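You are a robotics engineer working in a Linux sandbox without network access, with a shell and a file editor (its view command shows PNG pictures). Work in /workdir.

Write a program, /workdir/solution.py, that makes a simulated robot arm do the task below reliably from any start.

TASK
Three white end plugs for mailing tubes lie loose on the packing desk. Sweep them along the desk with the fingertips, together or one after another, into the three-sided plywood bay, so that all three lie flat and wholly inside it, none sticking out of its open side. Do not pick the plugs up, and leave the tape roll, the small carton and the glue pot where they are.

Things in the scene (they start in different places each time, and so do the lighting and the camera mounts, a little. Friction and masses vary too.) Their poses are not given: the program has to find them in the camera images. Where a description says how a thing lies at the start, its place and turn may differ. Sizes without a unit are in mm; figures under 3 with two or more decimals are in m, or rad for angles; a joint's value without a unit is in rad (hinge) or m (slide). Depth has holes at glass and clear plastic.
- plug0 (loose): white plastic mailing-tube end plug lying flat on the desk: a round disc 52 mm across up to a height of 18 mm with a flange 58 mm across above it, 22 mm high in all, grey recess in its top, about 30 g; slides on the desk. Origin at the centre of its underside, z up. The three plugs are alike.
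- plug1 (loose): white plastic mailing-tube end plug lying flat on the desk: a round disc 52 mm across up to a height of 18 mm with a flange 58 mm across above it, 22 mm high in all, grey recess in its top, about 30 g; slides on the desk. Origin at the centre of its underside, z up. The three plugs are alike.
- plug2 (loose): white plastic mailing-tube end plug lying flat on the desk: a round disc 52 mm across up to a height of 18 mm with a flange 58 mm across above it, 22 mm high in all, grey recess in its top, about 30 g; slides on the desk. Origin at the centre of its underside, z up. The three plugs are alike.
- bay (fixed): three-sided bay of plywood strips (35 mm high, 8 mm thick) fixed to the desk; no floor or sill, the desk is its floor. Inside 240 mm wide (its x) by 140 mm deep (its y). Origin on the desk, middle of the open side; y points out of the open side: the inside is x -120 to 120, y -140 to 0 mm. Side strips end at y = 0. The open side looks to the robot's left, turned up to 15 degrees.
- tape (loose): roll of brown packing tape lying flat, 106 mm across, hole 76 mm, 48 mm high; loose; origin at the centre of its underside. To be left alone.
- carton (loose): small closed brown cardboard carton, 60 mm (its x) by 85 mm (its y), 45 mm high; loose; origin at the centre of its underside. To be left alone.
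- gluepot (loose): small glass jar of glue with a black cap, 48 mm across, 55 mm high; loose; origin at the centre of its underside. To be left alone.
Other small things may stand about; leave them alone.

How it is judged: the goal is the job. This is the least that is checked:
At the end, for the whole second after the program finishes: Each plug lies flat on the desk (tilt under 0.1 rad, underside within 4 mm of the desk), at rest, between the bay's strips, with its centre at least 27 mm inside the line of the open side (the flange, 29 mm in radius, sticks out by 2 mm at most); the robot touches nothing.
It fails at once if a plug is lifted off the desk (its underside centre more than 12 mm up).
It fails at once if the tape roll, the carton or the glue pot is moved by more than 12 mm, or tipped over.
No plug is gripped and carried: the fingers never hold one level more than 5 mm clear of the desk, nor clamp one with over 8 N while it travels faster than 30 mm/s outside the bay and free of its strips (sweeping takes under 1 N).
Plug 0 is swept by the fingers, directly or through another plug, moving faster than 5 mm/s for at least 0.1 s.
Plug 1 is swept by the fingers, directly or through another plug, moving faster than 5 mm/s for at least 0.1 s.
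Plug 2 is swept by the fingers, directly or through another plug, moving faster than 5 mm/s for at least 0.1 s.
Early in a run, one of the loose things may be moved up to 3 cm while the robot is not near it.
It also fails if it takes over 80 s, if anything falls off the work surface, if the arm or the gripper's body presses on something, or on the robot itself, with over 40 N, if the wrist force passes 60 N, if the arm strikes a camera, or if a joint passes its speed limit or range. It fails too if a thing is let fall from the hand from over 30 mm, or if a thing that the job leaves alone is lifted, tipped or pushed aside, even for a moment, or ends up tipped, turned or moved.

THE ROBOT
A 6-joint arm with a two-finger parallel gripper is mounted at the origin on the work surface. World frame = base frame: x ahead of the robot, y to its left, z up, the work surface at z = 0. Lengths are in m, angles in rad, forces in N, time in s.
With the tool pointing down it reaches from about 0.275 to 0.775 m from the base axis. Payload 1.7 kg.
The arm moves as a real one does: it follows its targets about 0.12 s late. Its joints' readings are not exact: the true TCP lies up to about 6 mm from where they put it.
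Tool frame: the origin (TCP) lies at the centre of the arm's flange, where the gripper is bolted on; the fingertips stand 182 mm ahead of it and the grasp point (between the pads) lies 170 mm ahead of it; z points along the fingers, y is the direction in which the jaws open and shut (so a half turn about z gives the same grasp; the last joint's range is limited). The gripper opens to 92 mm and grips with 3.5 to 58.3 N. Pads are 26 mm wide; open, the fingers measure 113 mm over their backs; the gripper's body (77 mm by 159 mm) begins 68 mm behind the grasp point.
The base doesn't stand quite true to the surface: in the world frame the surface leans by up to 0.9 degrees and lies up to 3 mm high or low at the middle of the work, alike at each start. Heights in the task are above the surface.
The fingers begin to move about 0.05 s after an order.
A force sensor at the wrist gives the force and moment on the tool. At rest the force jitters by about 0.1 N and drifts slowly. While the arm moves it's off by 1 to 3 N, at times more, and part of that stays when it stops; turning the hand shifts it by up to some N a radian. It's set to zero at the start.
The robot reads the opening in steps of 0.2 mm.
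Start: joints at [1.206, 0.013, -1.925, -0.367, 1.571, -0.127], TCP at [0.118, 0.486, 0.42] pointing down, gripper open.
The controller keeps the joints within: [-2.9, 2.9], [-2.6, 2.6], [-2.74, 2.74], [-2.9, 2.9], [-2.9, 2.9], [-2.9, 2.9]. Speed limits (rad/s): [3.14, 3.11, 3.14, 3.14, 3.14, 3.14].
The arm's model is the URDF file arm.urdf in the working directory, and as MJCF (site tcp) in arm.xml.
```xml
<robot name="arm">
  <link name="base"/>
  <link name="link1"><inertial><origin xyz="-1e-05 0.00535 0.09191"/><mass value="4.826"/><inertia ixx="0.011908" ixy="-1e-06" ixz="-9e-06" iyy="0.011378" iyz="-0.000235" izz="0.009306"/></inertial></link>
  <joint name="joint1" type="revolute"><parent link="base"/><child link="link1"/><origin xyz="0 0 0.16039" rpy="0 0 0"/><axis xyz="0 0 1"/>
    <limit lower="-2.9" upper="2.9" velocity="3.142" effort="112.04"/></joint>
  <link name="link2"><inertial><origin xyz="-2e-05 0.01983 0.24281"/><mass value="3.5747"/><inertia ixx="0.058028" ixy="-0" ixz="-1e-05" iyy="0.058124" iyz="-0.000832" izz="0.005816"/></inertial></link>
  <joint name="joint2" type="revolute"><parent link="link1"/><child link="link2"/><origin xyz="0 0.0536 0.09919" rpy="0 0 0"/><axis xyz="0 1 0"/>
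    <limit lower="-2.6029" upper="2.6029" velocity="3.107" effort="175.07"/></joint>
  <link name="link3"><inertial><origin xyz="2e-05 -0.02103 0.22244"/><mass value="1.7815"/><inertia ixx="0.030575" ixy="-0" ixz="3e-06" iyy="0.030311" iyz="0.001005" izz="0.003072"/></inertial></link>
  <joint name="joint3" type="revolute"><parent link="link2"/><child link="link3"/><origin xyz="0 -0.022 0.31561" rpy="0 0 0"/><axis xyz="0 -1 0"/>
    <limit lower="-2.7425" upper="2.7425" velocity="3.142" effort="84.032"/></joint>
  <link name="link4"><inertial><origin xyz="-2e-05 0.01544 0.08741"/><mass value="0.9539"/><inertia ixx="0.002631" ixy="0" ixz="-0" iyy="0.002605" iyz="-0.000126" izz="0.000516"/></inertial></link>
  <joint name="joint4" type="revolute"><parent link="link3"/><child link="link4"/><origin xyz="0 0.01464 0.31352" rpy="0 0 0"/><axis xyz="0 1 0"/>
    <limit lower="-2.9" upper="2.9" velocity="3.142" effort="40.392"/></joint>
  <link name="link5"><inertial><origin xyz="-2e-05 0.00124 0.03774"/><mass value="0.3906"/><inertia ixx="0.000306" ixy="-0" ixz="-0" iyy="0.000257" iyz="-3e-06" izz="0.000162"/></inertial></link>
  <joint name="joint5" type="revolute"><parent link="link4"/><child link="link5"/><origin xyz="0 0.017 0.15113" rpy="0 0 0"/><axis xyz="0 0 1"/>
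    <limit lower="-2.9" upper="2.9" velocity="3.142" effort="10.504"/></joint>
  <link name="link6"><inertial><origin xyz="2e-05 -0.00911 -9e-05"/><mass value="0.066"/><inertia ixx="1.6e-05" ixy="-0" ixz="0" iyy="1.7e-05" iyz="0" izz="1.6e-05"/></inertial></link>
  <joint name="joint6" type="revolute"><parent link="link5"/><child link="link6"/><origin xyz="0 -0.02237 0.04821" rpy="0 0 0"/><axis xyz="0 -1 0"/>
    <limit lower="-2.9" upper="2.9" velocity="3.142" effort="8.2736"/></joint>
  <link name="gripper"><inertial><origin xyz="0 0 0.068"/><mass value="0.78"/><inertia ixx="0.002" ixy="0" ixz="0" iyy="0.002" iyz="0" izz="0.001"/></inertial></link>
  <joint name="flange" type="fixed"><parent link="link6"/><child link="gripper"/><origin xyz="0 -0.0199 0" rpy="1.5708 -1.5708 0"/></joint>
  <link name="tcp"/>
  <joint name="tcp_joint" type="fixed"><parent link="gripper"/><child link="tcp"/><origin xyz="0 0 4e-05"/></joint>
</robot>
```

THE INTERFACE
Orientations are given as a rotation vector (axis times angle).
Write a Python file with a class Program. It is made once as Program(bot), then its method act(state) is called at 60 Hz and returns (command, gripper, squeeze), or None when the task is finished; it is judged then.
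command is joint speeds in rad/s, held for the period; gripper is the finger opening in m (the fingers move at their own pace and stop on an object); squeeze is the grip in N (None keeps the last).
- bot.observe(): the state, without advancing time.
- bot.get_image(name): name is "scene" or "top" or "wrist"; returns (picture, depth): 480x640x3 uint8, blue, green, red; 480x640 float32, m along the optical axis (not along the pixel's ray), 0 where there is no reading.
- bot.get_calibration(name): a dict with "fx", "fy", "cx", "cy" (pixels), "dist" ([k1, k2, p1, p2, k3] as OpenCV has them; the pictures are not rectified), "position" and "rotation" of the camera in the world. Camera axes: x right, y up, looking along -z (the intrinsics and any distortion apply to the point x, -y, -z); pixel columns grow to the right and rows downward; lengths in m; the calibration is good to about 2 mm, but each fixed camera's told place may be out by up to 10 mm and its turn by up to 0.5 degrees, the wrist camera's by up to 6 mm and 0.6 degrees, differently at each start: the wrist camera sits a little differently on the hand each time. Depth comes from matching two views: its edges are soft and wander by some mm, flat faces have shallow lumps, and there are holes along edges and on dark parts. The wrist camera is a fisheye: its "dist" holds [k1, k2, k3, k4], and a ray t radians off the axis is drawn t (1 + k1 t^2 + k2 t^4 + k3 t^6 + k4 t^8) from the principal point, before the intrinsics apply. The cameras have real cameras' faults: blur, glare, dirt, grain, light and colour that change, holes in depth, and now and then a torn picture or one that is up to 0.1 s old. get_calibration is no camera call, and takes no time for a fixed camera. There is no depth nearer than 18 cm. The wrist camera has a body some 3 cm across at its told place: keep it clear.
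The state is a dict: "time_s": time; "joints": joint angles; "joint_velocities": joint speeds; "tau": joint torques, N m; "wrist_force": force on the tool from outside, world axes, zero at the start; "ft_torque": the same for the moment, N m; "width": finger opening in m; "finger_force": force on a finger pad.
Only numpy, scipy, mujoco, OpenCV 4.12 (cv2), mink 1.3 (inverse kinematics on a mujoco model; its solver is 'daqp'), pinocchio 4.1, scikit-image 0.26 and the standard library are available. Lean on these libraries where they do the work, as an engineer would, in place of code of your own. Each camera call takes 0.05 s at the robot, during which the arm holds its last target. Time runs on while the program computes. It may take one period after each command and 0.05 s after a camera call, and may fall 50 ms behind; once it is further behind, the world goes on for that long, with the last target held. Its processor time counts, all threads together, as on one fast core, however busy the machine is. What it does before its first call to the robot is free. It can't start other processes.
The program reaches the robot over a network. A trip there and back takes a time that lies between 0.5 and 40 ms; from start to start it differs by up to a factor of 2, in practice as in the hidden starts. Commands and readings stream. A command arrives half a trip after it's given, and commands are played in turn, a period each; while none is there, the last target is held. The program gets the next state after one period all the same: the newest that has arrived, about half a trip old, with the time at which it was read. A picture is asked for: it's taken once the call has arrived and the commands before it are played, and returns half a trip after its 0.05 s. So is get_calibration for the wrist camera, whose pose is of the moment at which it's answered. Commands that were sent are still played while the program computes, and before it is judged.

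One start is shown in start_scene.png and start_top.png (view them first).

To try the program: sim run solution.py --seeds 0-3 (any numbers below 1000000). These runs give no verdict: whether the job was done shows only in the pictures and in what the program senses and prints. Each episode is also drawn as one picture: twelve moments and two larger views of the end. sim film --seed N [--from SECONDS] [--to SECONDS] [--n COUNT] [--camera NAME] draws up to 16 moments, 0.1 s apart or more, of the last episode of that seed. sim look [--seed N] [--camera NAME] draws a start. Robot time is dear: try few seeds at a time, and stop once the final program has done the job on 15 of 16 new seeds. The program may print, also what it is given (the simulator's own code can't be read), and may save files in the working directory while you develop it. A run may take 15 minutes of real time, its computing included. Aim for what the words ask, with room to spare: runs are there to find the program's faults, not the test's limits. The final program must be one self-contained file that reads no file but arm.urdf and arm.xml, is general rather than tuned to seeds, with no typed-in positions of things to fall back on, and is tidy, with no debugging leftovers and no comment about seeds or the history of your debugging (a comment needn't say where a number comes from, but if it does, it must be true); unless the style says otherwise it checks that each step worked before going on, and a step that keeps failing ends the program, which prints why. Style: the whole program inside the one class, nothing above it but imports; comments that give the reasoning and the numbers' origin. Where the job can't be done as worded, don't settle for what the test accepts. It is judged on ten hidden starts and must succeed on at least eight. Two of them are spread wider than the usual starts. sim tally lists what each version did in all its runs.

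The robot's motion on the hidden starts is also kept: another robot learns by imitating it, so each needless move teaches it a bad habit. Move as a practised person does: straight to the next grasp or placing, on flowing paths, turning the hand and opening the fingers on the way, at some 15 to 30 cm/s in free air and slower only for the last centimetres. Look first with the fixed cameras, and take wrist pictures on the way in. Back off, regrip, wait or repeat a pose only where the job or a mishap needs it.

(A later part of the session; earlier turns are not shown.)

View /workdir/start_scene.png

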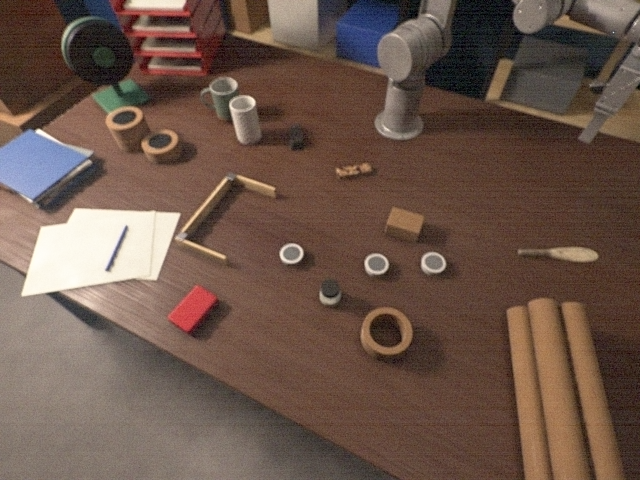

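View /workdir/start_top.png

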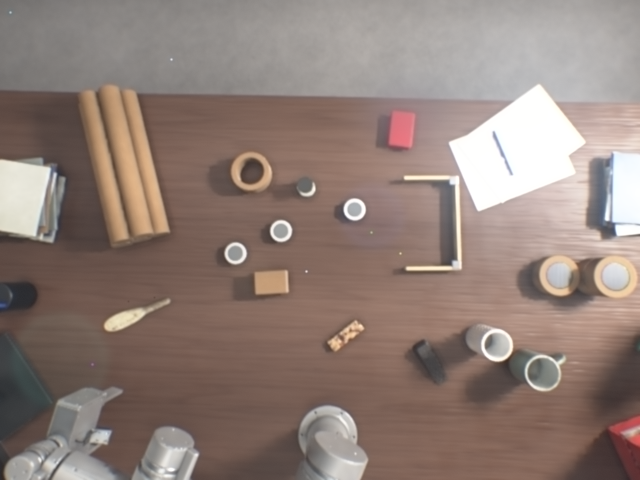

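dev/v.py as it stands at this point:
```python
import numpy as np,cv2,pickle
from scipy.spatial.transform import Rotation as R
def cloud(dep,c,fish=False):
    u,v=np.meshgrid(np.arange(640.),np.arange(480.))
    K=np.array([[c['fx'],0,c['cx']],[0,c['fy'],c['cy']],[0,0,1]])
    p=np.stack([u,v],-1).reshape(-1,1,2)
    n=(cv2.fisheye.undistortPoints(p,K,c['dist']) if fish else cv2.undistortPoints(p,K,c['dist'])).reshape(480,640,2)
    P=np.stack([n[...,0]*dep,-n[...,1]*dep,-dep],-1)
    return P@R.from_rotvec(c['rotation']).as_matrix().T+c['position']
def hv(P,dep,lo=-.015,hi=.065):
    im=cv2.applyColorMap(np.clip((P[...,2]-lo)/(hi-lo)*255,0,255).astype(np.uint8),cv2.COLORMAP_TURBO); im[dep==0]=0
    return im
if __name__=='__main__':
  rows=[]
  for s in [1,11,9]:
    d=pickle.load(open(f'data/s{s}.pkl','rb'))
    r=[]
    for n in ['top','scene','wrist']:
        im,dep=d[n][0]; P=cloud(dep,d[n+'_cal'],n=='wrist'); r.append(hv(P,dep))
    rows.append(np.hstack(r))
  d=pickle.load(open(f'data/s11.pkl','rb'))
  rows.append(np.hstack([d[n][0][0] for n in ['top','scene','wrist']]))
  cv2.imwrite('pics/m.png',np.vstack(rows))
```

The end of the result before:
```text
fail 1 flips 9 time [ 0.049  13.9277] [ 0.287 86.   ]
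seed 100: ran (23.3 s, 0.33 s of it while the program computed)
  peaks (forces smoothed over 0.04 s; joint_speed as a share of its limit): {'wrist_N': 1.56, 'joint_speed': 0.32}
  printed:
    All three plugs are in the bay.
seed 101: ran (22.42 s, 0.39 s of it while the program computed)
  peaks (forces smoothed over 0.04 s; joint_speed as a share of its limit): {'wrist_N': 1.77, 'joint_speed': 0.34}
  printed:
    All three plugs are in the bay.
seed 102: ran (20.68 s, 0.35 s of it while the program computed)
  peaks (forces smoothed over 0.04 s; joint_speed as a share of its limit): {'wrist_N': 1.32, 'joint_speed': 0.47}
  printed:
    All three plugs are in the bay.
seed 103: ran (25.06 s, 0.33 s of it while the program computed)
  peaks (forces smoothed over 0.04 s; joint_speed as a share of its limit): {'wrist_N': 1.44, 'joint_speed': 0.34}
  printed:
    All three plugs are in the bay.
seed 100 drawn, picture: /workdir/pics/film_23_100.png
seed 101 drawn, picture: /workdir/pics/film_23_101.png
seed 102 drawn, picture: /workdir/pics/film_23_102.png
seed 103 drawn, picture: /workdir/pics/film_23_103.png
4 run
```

```bash
cd /workdir; sim film --seed 100 --camera top --n 2; python -c "
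import cv2,glob,os
f=max(glob.glob('pics/*'),key=os.path.getmtime); print(f,cv2.imread(f).shape); cv2.imwrite('pics/m.png',cv2.imread(f))"
```

View /workdir/pics/m.png

```text
picture: /workdir/pics/part_0_100.png
pics/part_0_100.png (450, 1200, 3)
```

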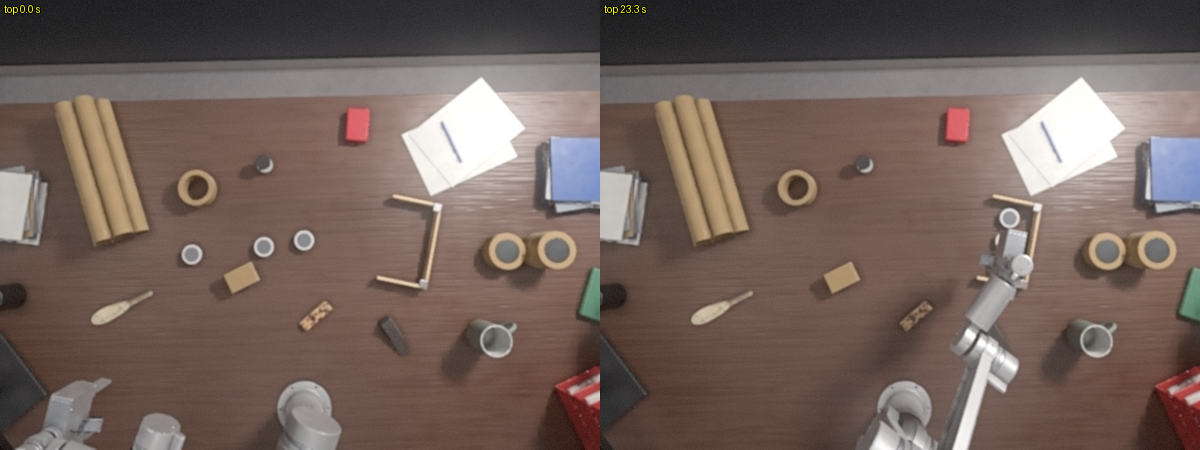

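```bash
cd /workdir; for r in 104-107 108-111 112-115; do sim run solution.py --seeds $r | grep -v drawn | grep -v printed; done
cat > dev/chk.py <<'E'
import cv2,glob,os,subprocess,sys,numpy as np
t=[]
for s in range(int(sys.argv[1]),int(sys.argv[2])+1):
    o=subprocess.run(f'sim film --seed {s} --camera top --n 2',shell=True,capture_output=True,text=True).stdout.split()[-1]
    g=cv2.cvtColor(cv2.imread(o),cv2.COLOR_BGR2GRAY); a,b=g[:,:600],g[:,600:]
    ov=cv2.resize(cv2.merge([b,b,a])[95:345,130:490],(576,400),interpolation=cv2.INTER_CUBIC); cv2.putText(ov,str(s),(5,25),0,.9,(0,255,255),2)
    w=cv2.imread(max(glob.glob(f'pics/film_*_{s}.png'),key=os.path.getmtime))[675:,:600][90:310,160:440]
    t.append(np.hstack([ov,cv2.resize(w,(400,400*220//280)).take(np.clip(np.arange(400),0,313),0)]))
cv2.imwrite(sys.argv[3],np.vstack([np.hstack(t[i:i+2]) for i in range(0,len(t),2)]))
E
python dev/chk.py 100 107 pics/m.png; python dev/chk.py 108 115 pics/m2.png
```

View /workdir/pics/m.png

View /workdir/pics/m2.png

```text
seed 104: ran (20.51 s, 0.42 s of it while the program computed)
  peaks (forces smoothed over 0.04 s; joint_speed as a share of its limit): {'wrist_N': 1.33, 'joint_speed': 0.43}
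    All three plugs are in the bay.
seed 105: ran (18.84 s, 0.38 s of it while the program computed)
  peaks (forces smoothed over 0.04 s; joint_speed as a share of its limit): {'wrist_N': 1.35, 'joint_speed': 0.41}
    All three plugs are in the bay.
seed 106: ran (18.61 s, 0.39 s of it while the program computed)
  peaks (forces smoothed over 0.04 s; joint_speed as a share of its limit): {'wrist_N': 1.34, 'joint_speed': 0.39}
    All three plugs are in the bay.
seed 107: ran (20.27 s, 0.4 s of it while the program computed)
  peaks (forces smoothed over 0.04 s; joint_speed as a share of its limit): {'wrist_N': 1.75, 'joint_speed': 0.33}
    All three plugs are in the bay.
4 run
seed 108: ran (19.93 s, 0.38 s of it while the program computed)
  peaks (forces smoothed over 0.04 s; joint_speed as a share of its limit): {'wrist_N': 1.59, 'joint_speed': 0.3}
    All three plugs are in the bay.
seed 109: ran (18.65 s, 0.37 s of it while the program computed)
  peaks (forces smoothed over 0.04 s; joint_speed as a share of its limit): {'wrist_N': 1.72, 'joint_speed': 0.32}
    All three plugs are in the bay.
seed 110: ran (20.46 s, 0.4 s of it while the program computed)
  peaks (forces smoothed over 0.04 s; joint_speed as a share of its limit): {'wrist_N': 1.74, 'joint_speed': 0.42}
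    All three plugs are in the bay.
seed 111: ran (22.03 s, 0.35 s of it while the program computed)
  peaks (forces smoothed over 0.04 s; joint_speed as a share of its limit): {'wrist_N': 1.8, 'joint_speed': 0.32}
    All three plugs are in the bay.
4 run
seed 112: ran (23.71 s, 0.66 s of it while the program computed)
  peaks (forces smoothed over 0.04 s; joint_speed as a share of its limit): {'wrist_N': 1.36, 'joint_speed': 0.48}
    Looking afresh: a swept plug is not seen inside the bay.
    All three plugs are in the bay.
seed 113: ran (22.97 s, 0.37 s of it while the program computed)
  peaks (forces smoothed over 0.04 s; joint_speed as a share of its limit): {'wrist_N': 1.51, 'joint_speed': 0.33}
    All three plugs are in the bay.
seed 114: ran (21.89 s, 0.37 s of it while the program computed)
  peaks (forces smoothed over 0.04 s; joint_speed as a share of its limit): {'wrist_N': 1.77, 'joint_speed': 0.61}
    All three plugs are in the bay.
seed 115: ran (19.93 s, 0.38 s of it while the program computed)
  peaks (forces smoothed over 0.04 s; joint_speed as a share of its limit): {'wrist_N': 1.33, 'joint_speed': 0.37}
    All three plugs are in the bay.
4 run
```

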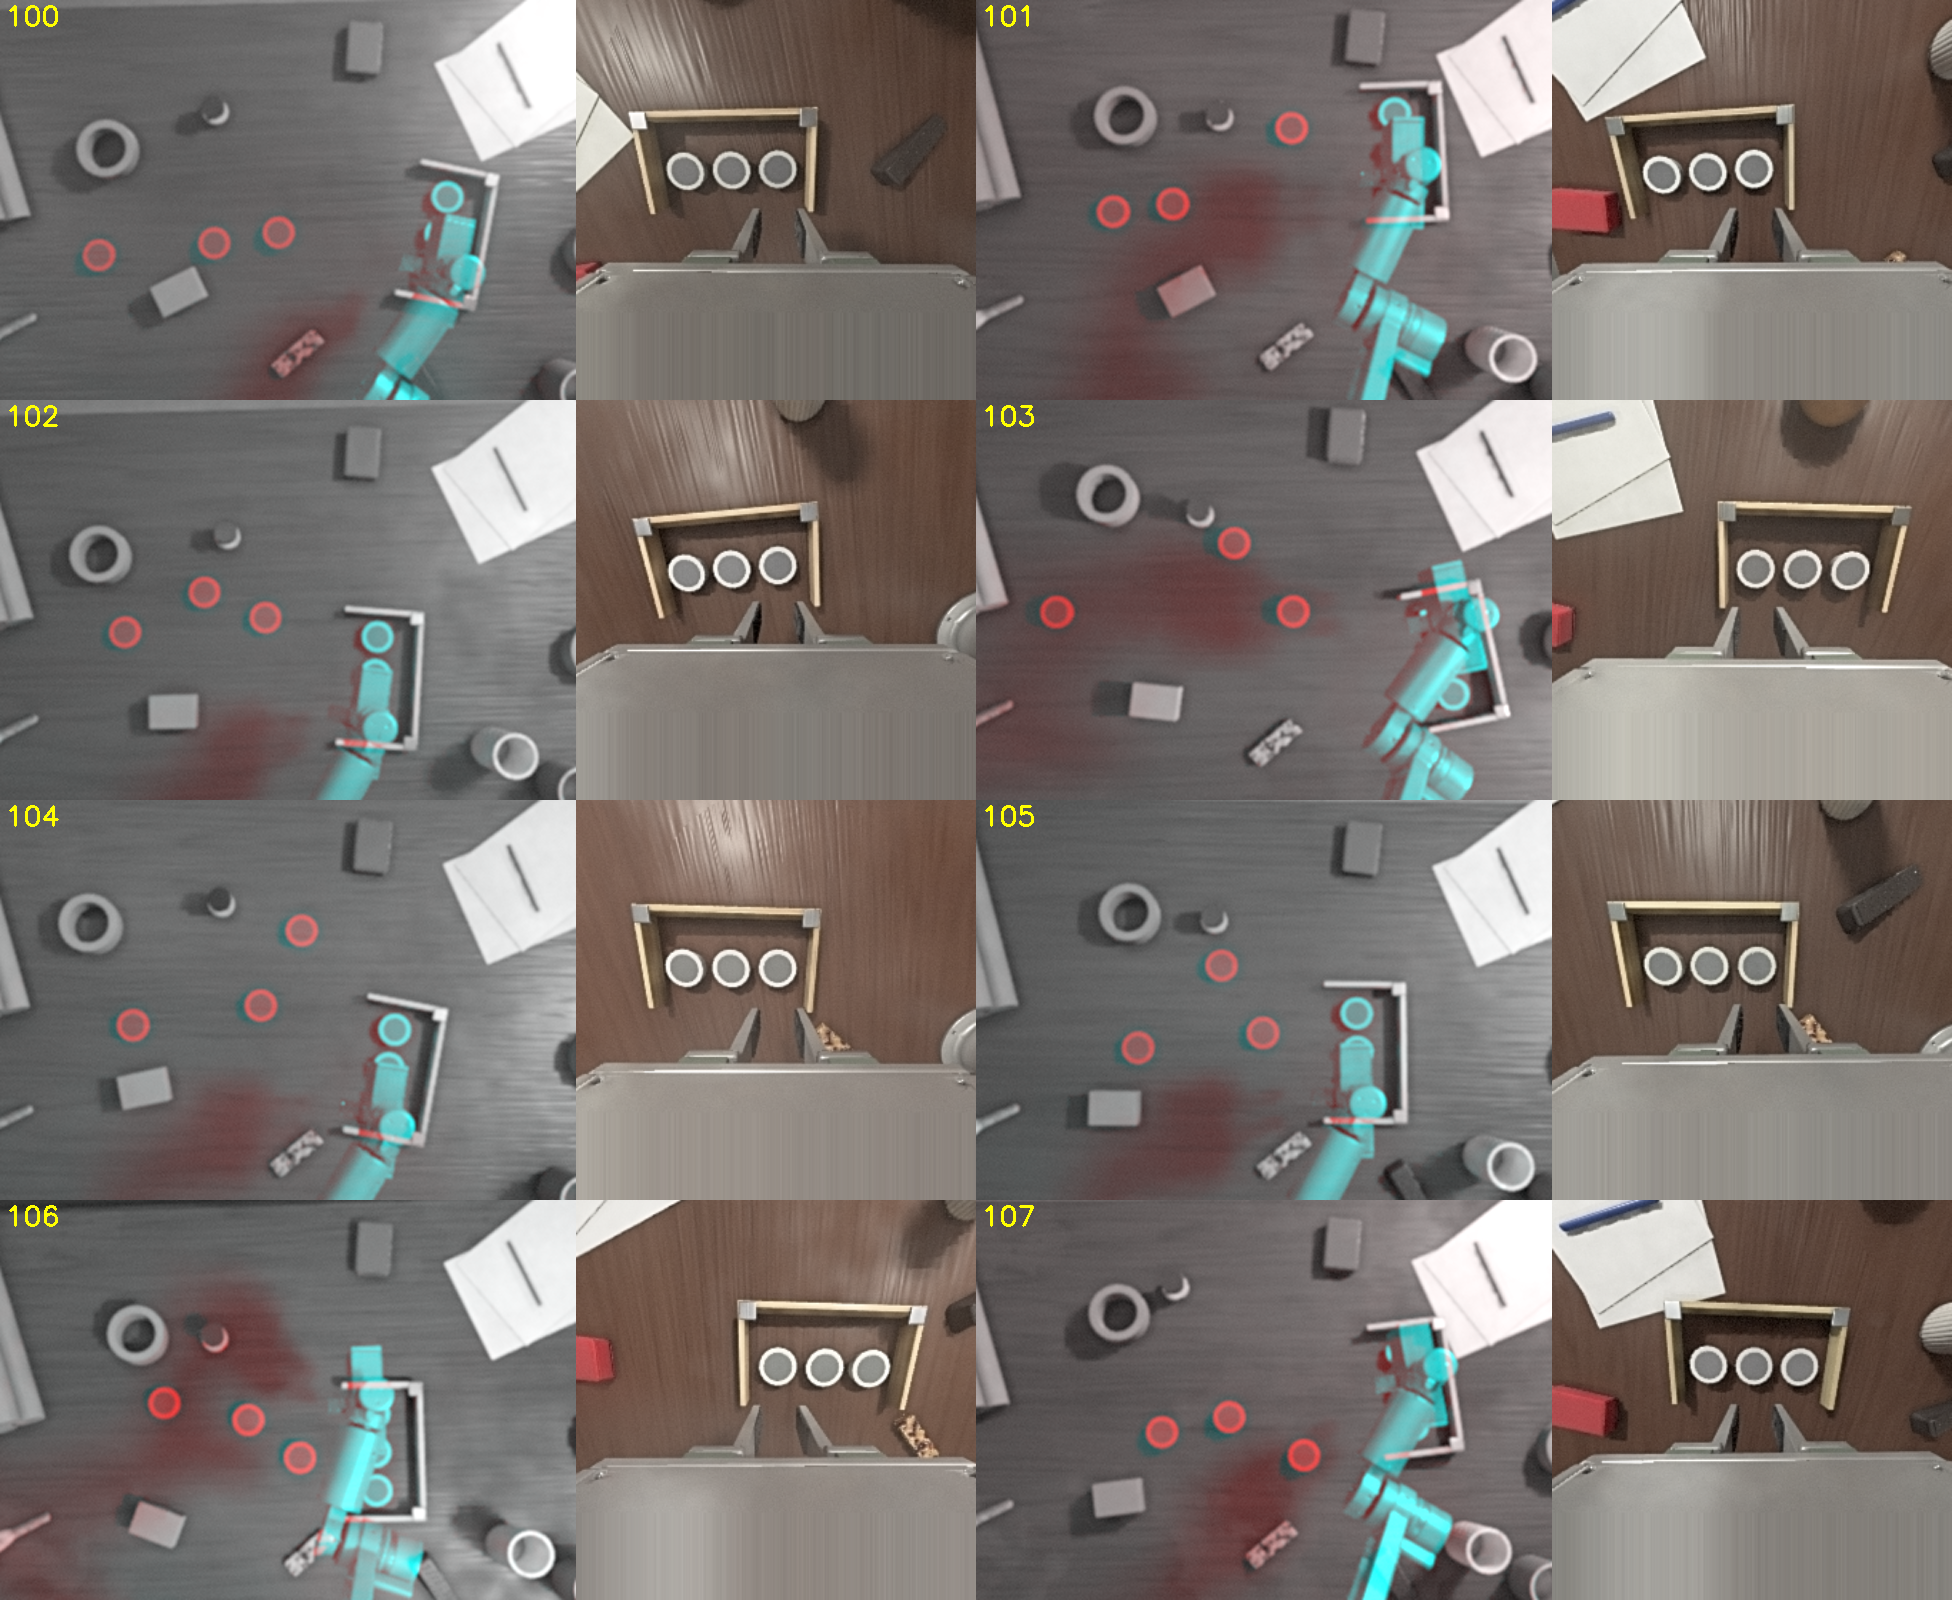

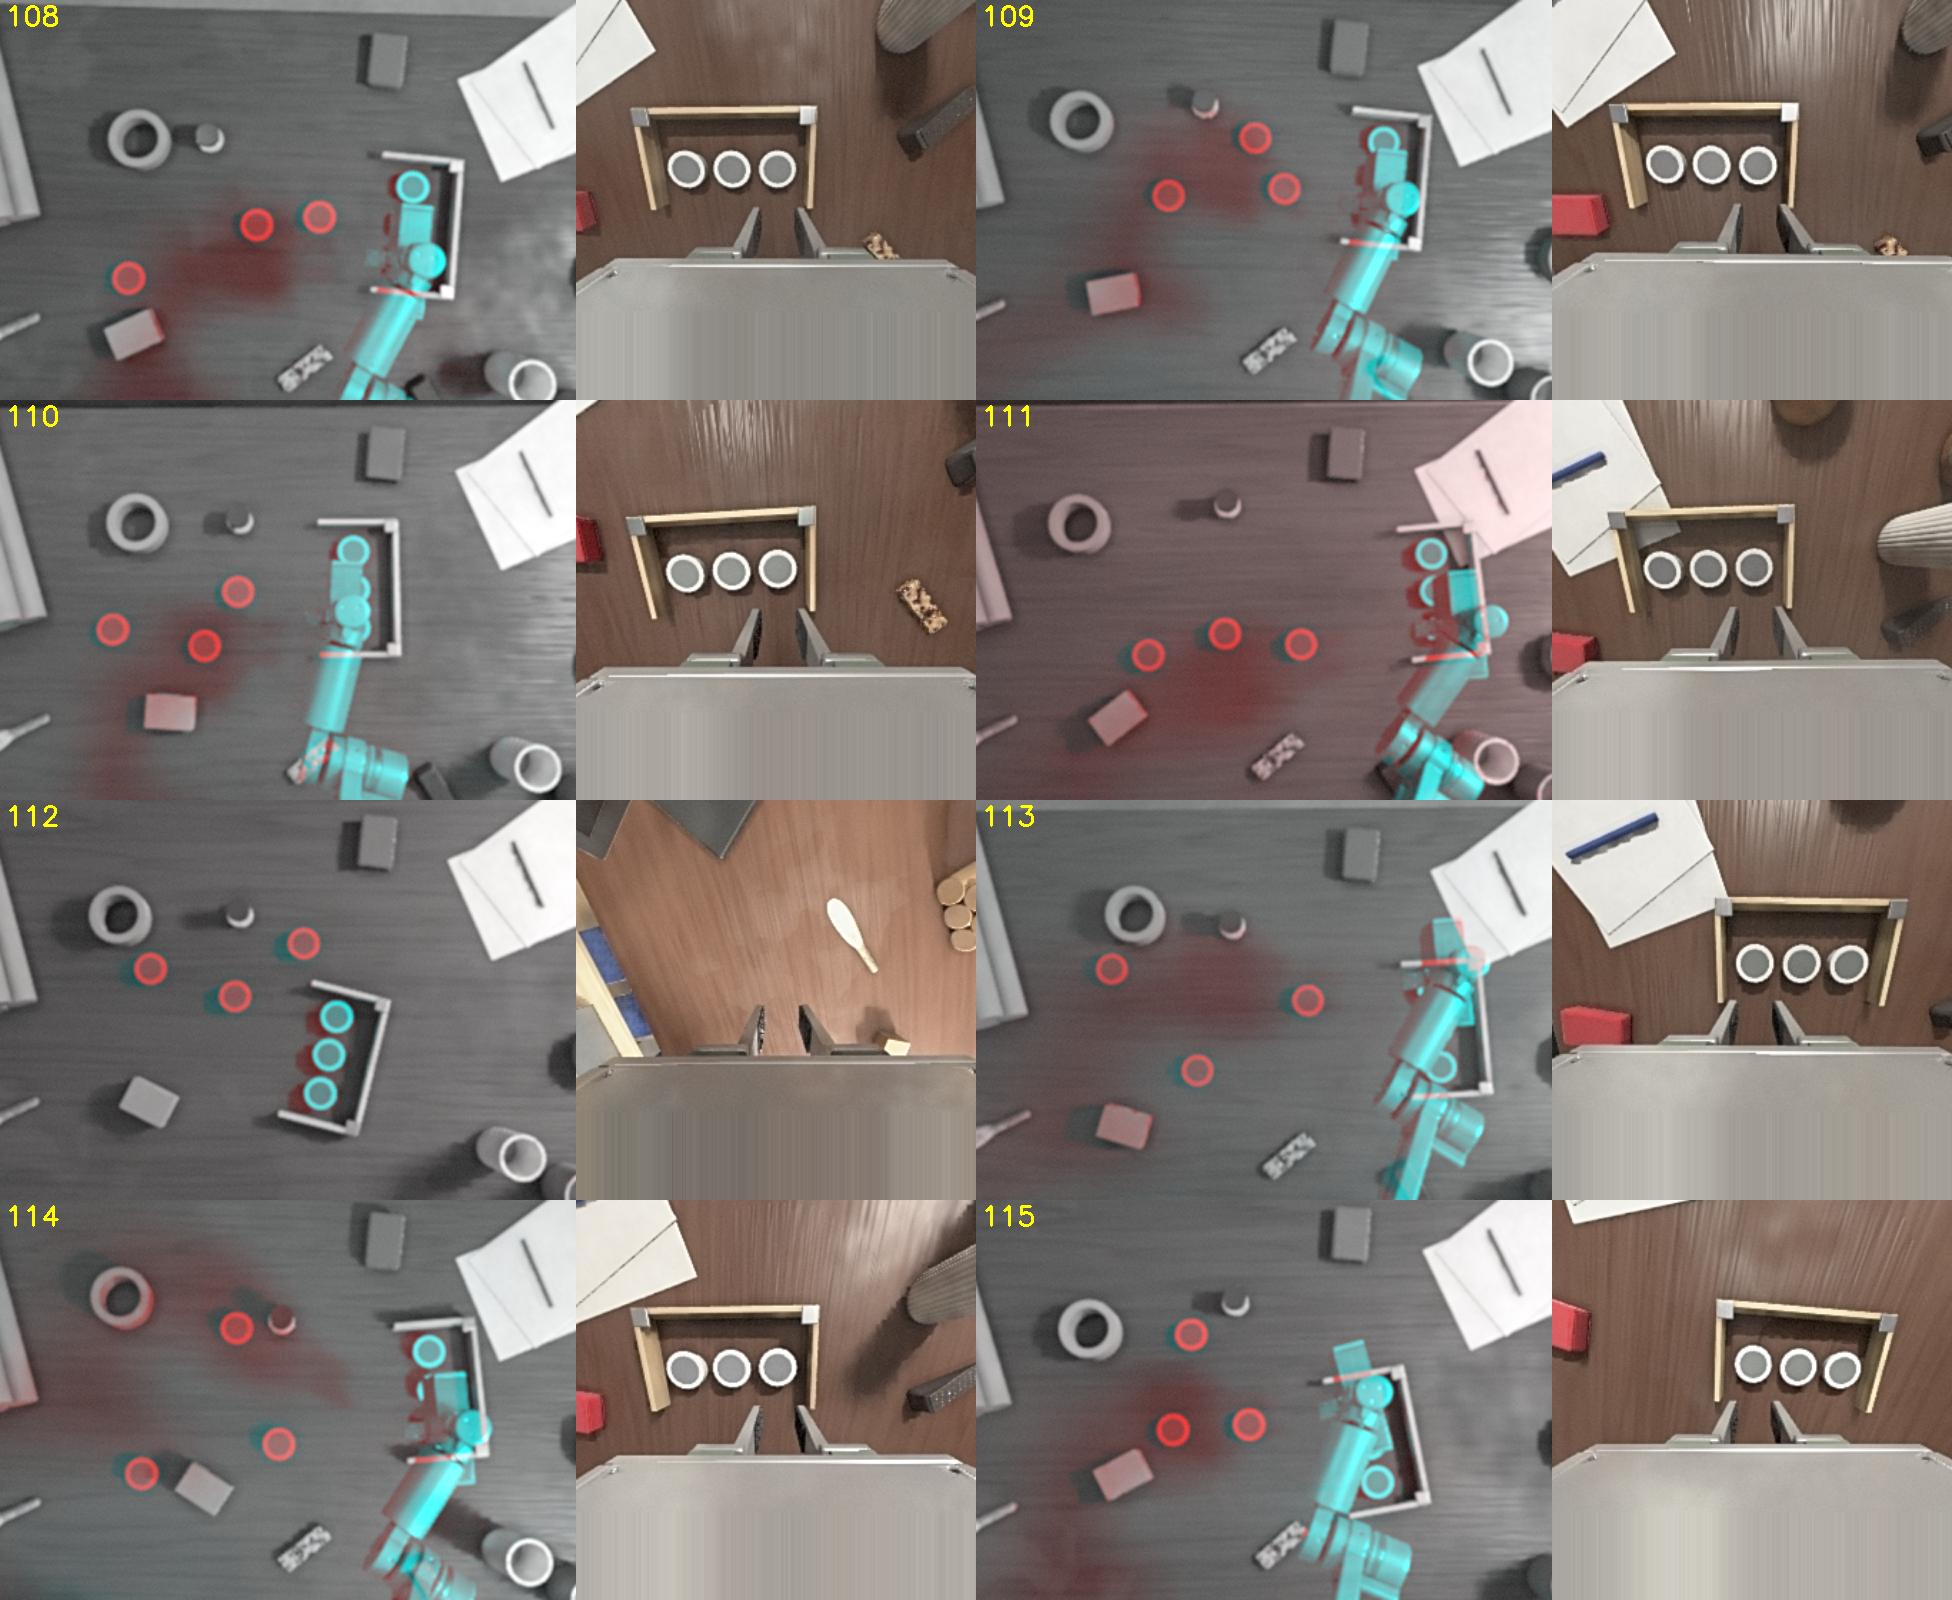

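```bash
cd /workdir; sim film --seed 112 --from 12 --to 21 --n 8 --camera top; sim film --seed 111 --from 19.3 --to 20.3 --n 2 --camera scene; sim film --seed 111 --from 19.7 --to 19.9 --n 2 --camera top;  python - <<'E'
import sys; sys.path.insert(0,'dev')
from v import *
import glob,os
d=pickle.load(open('data/s3.pkl','rb'))
for n in('top','scene'):
    P=cloud(d[n][0][1],d[n+'_cal'])[d[n][0][1]>0]
    for c in([.276,-.404],[.18,-.51]):
        Q=P[np.hypot(*(P[:,:2]-c).T)<.06]; h=np.percentile(Q[:,2],97); T=Q[Q[:,2]>h-.02]; print(n,h,T.min(0),T.max(0))
fs=sorted(glob.glob('pics/part*'),key=os.path.getmtime)[-3:]
cv2.imwrite('pics/m.png',np.vstack([cv2.resize(i,(1400,i.shape[0]*1400//i.shape[1])) for i in map(cv2.imread,fs)]))
E
```

View /workdir/pics/m.png

```text
picture: /workdir/pics/part_17_112.png
picture: /workdir/pics/part_18_111.png
picture: /workdir/pics/part_19_111.png
top 0.1212907650871975 [ 0.23674089 -0.46029714  0.10135028] [ 0.31307891 -0.37017852  0.13004291]
top 0.10696852382252102 [ 0.16373415 -0.56925338  0.08709683] [ 0.23901756 -0.48244473  0.11583272]
scene 0.1150457235861899 [ 0.21759434 -0.46202579  0.09508047] [ 0.31804892 -0.36698406  0.11898633]
scene 0.10318614012125442 [ 0.15615506 -0.56950755  0.08322317] [ 0.23800004 -0.47063163  0.10533734]
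```

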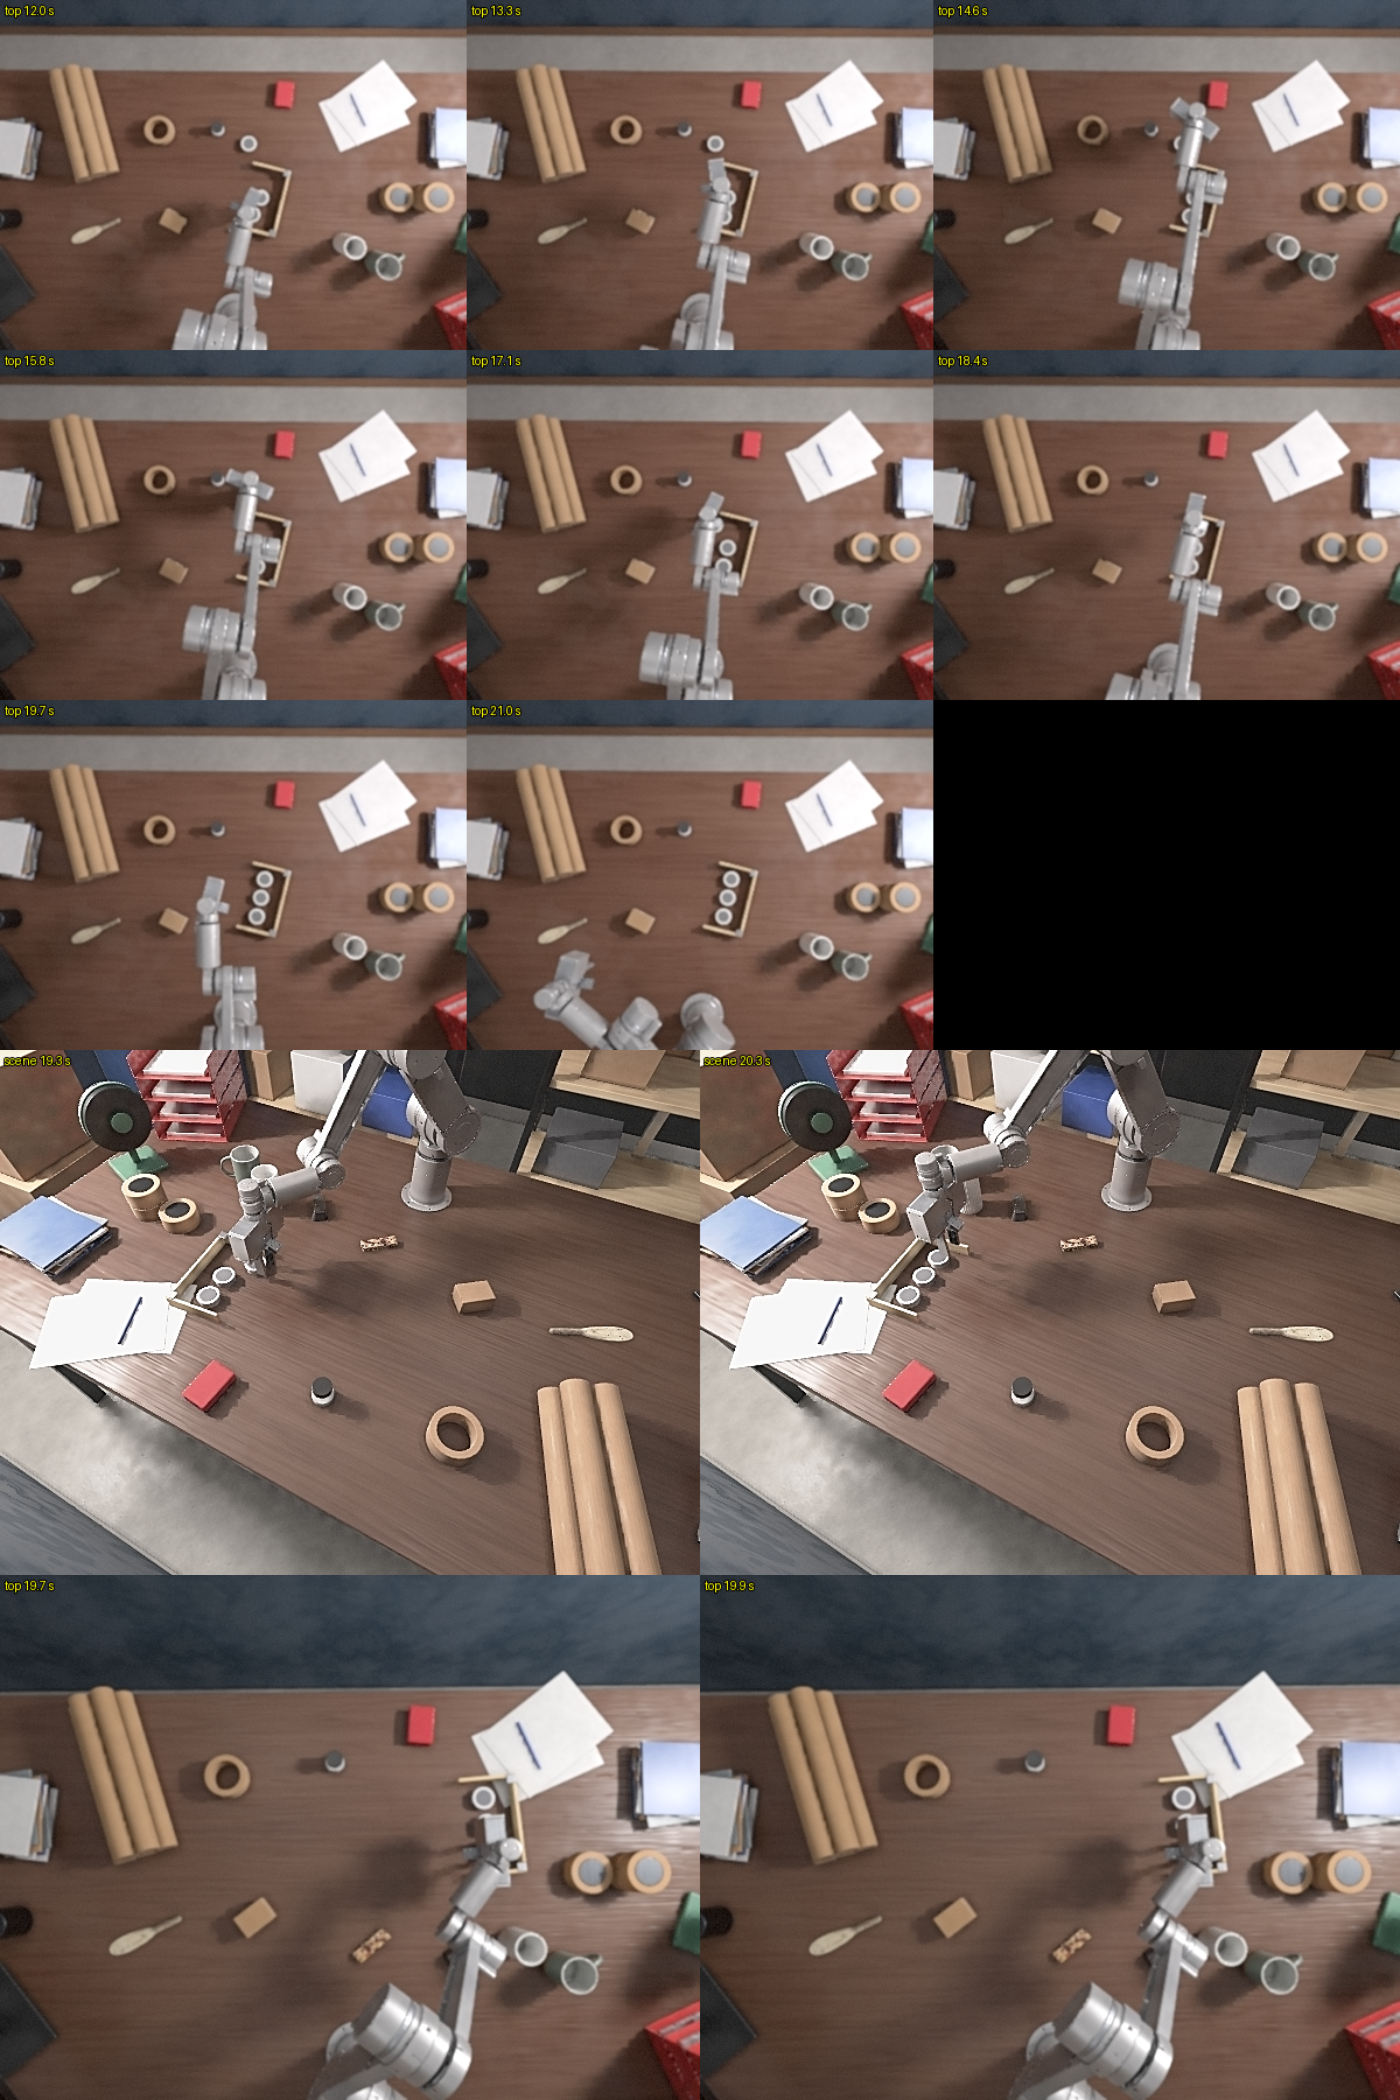

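```bash
cd /workdir; sim tally solution.py; rm -rf data dev __pycache__; grep -nE "seed|pickle|open\(|print\(" solution.py; wc -l solution.py; ls
```

```text
version 1, dev/cap.py: 7 runs, on seeds 1,3,5,8-9,11-12; peak wrist force 0 N, highest fall 0 mm, largest shift of a thing to be left alone 1 mm
version 2, dev/exp.py: 4 runs, on seeds 1,5,11-12; peak wrist force 35 N, highest fall 0 mm, largest shift of a thing to be left alone 1 mm
version 3, dev/logged.py: 1 runs, on seeds 1; peak wrist force 2 N, highest fall 0 mm, largest shift of a thing to be left alone 1 mm
version 4, dev/logged.py: 5 runs, on seeds 5-6,8-9,12; peak wrist force 2 N, highest fall 0 mm, largest shift of a thing to be left alone 1 mm
version 5, dev/f1.py: 1 runs, on seeds 3; peak wrist force 2 N, highest fall 0 mm, largest shift of a thing to be left alone 0 mm
version 6, dev/f2.py: 1 runs, on seeds 11; peak wrist force 2 N, highest fall 0 mm, largest shift of a thing to be left alone 0 mm
version 7, solution.py as it stands: 16 runs, on seeds 100-115; peak wrist force 2 N, highest fall 0 mm, largest shift of a thing to be left alone 1 mm
835:                print(f"Looking afresh: {trouble}.")
841:            print("All three plugs are in the bay.")
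843:            print(f"Giving up: {reason}.")
852 solution.py
arm.urdf
arm.xml
pics
solution.py
start_scene.png
start_top.png
```

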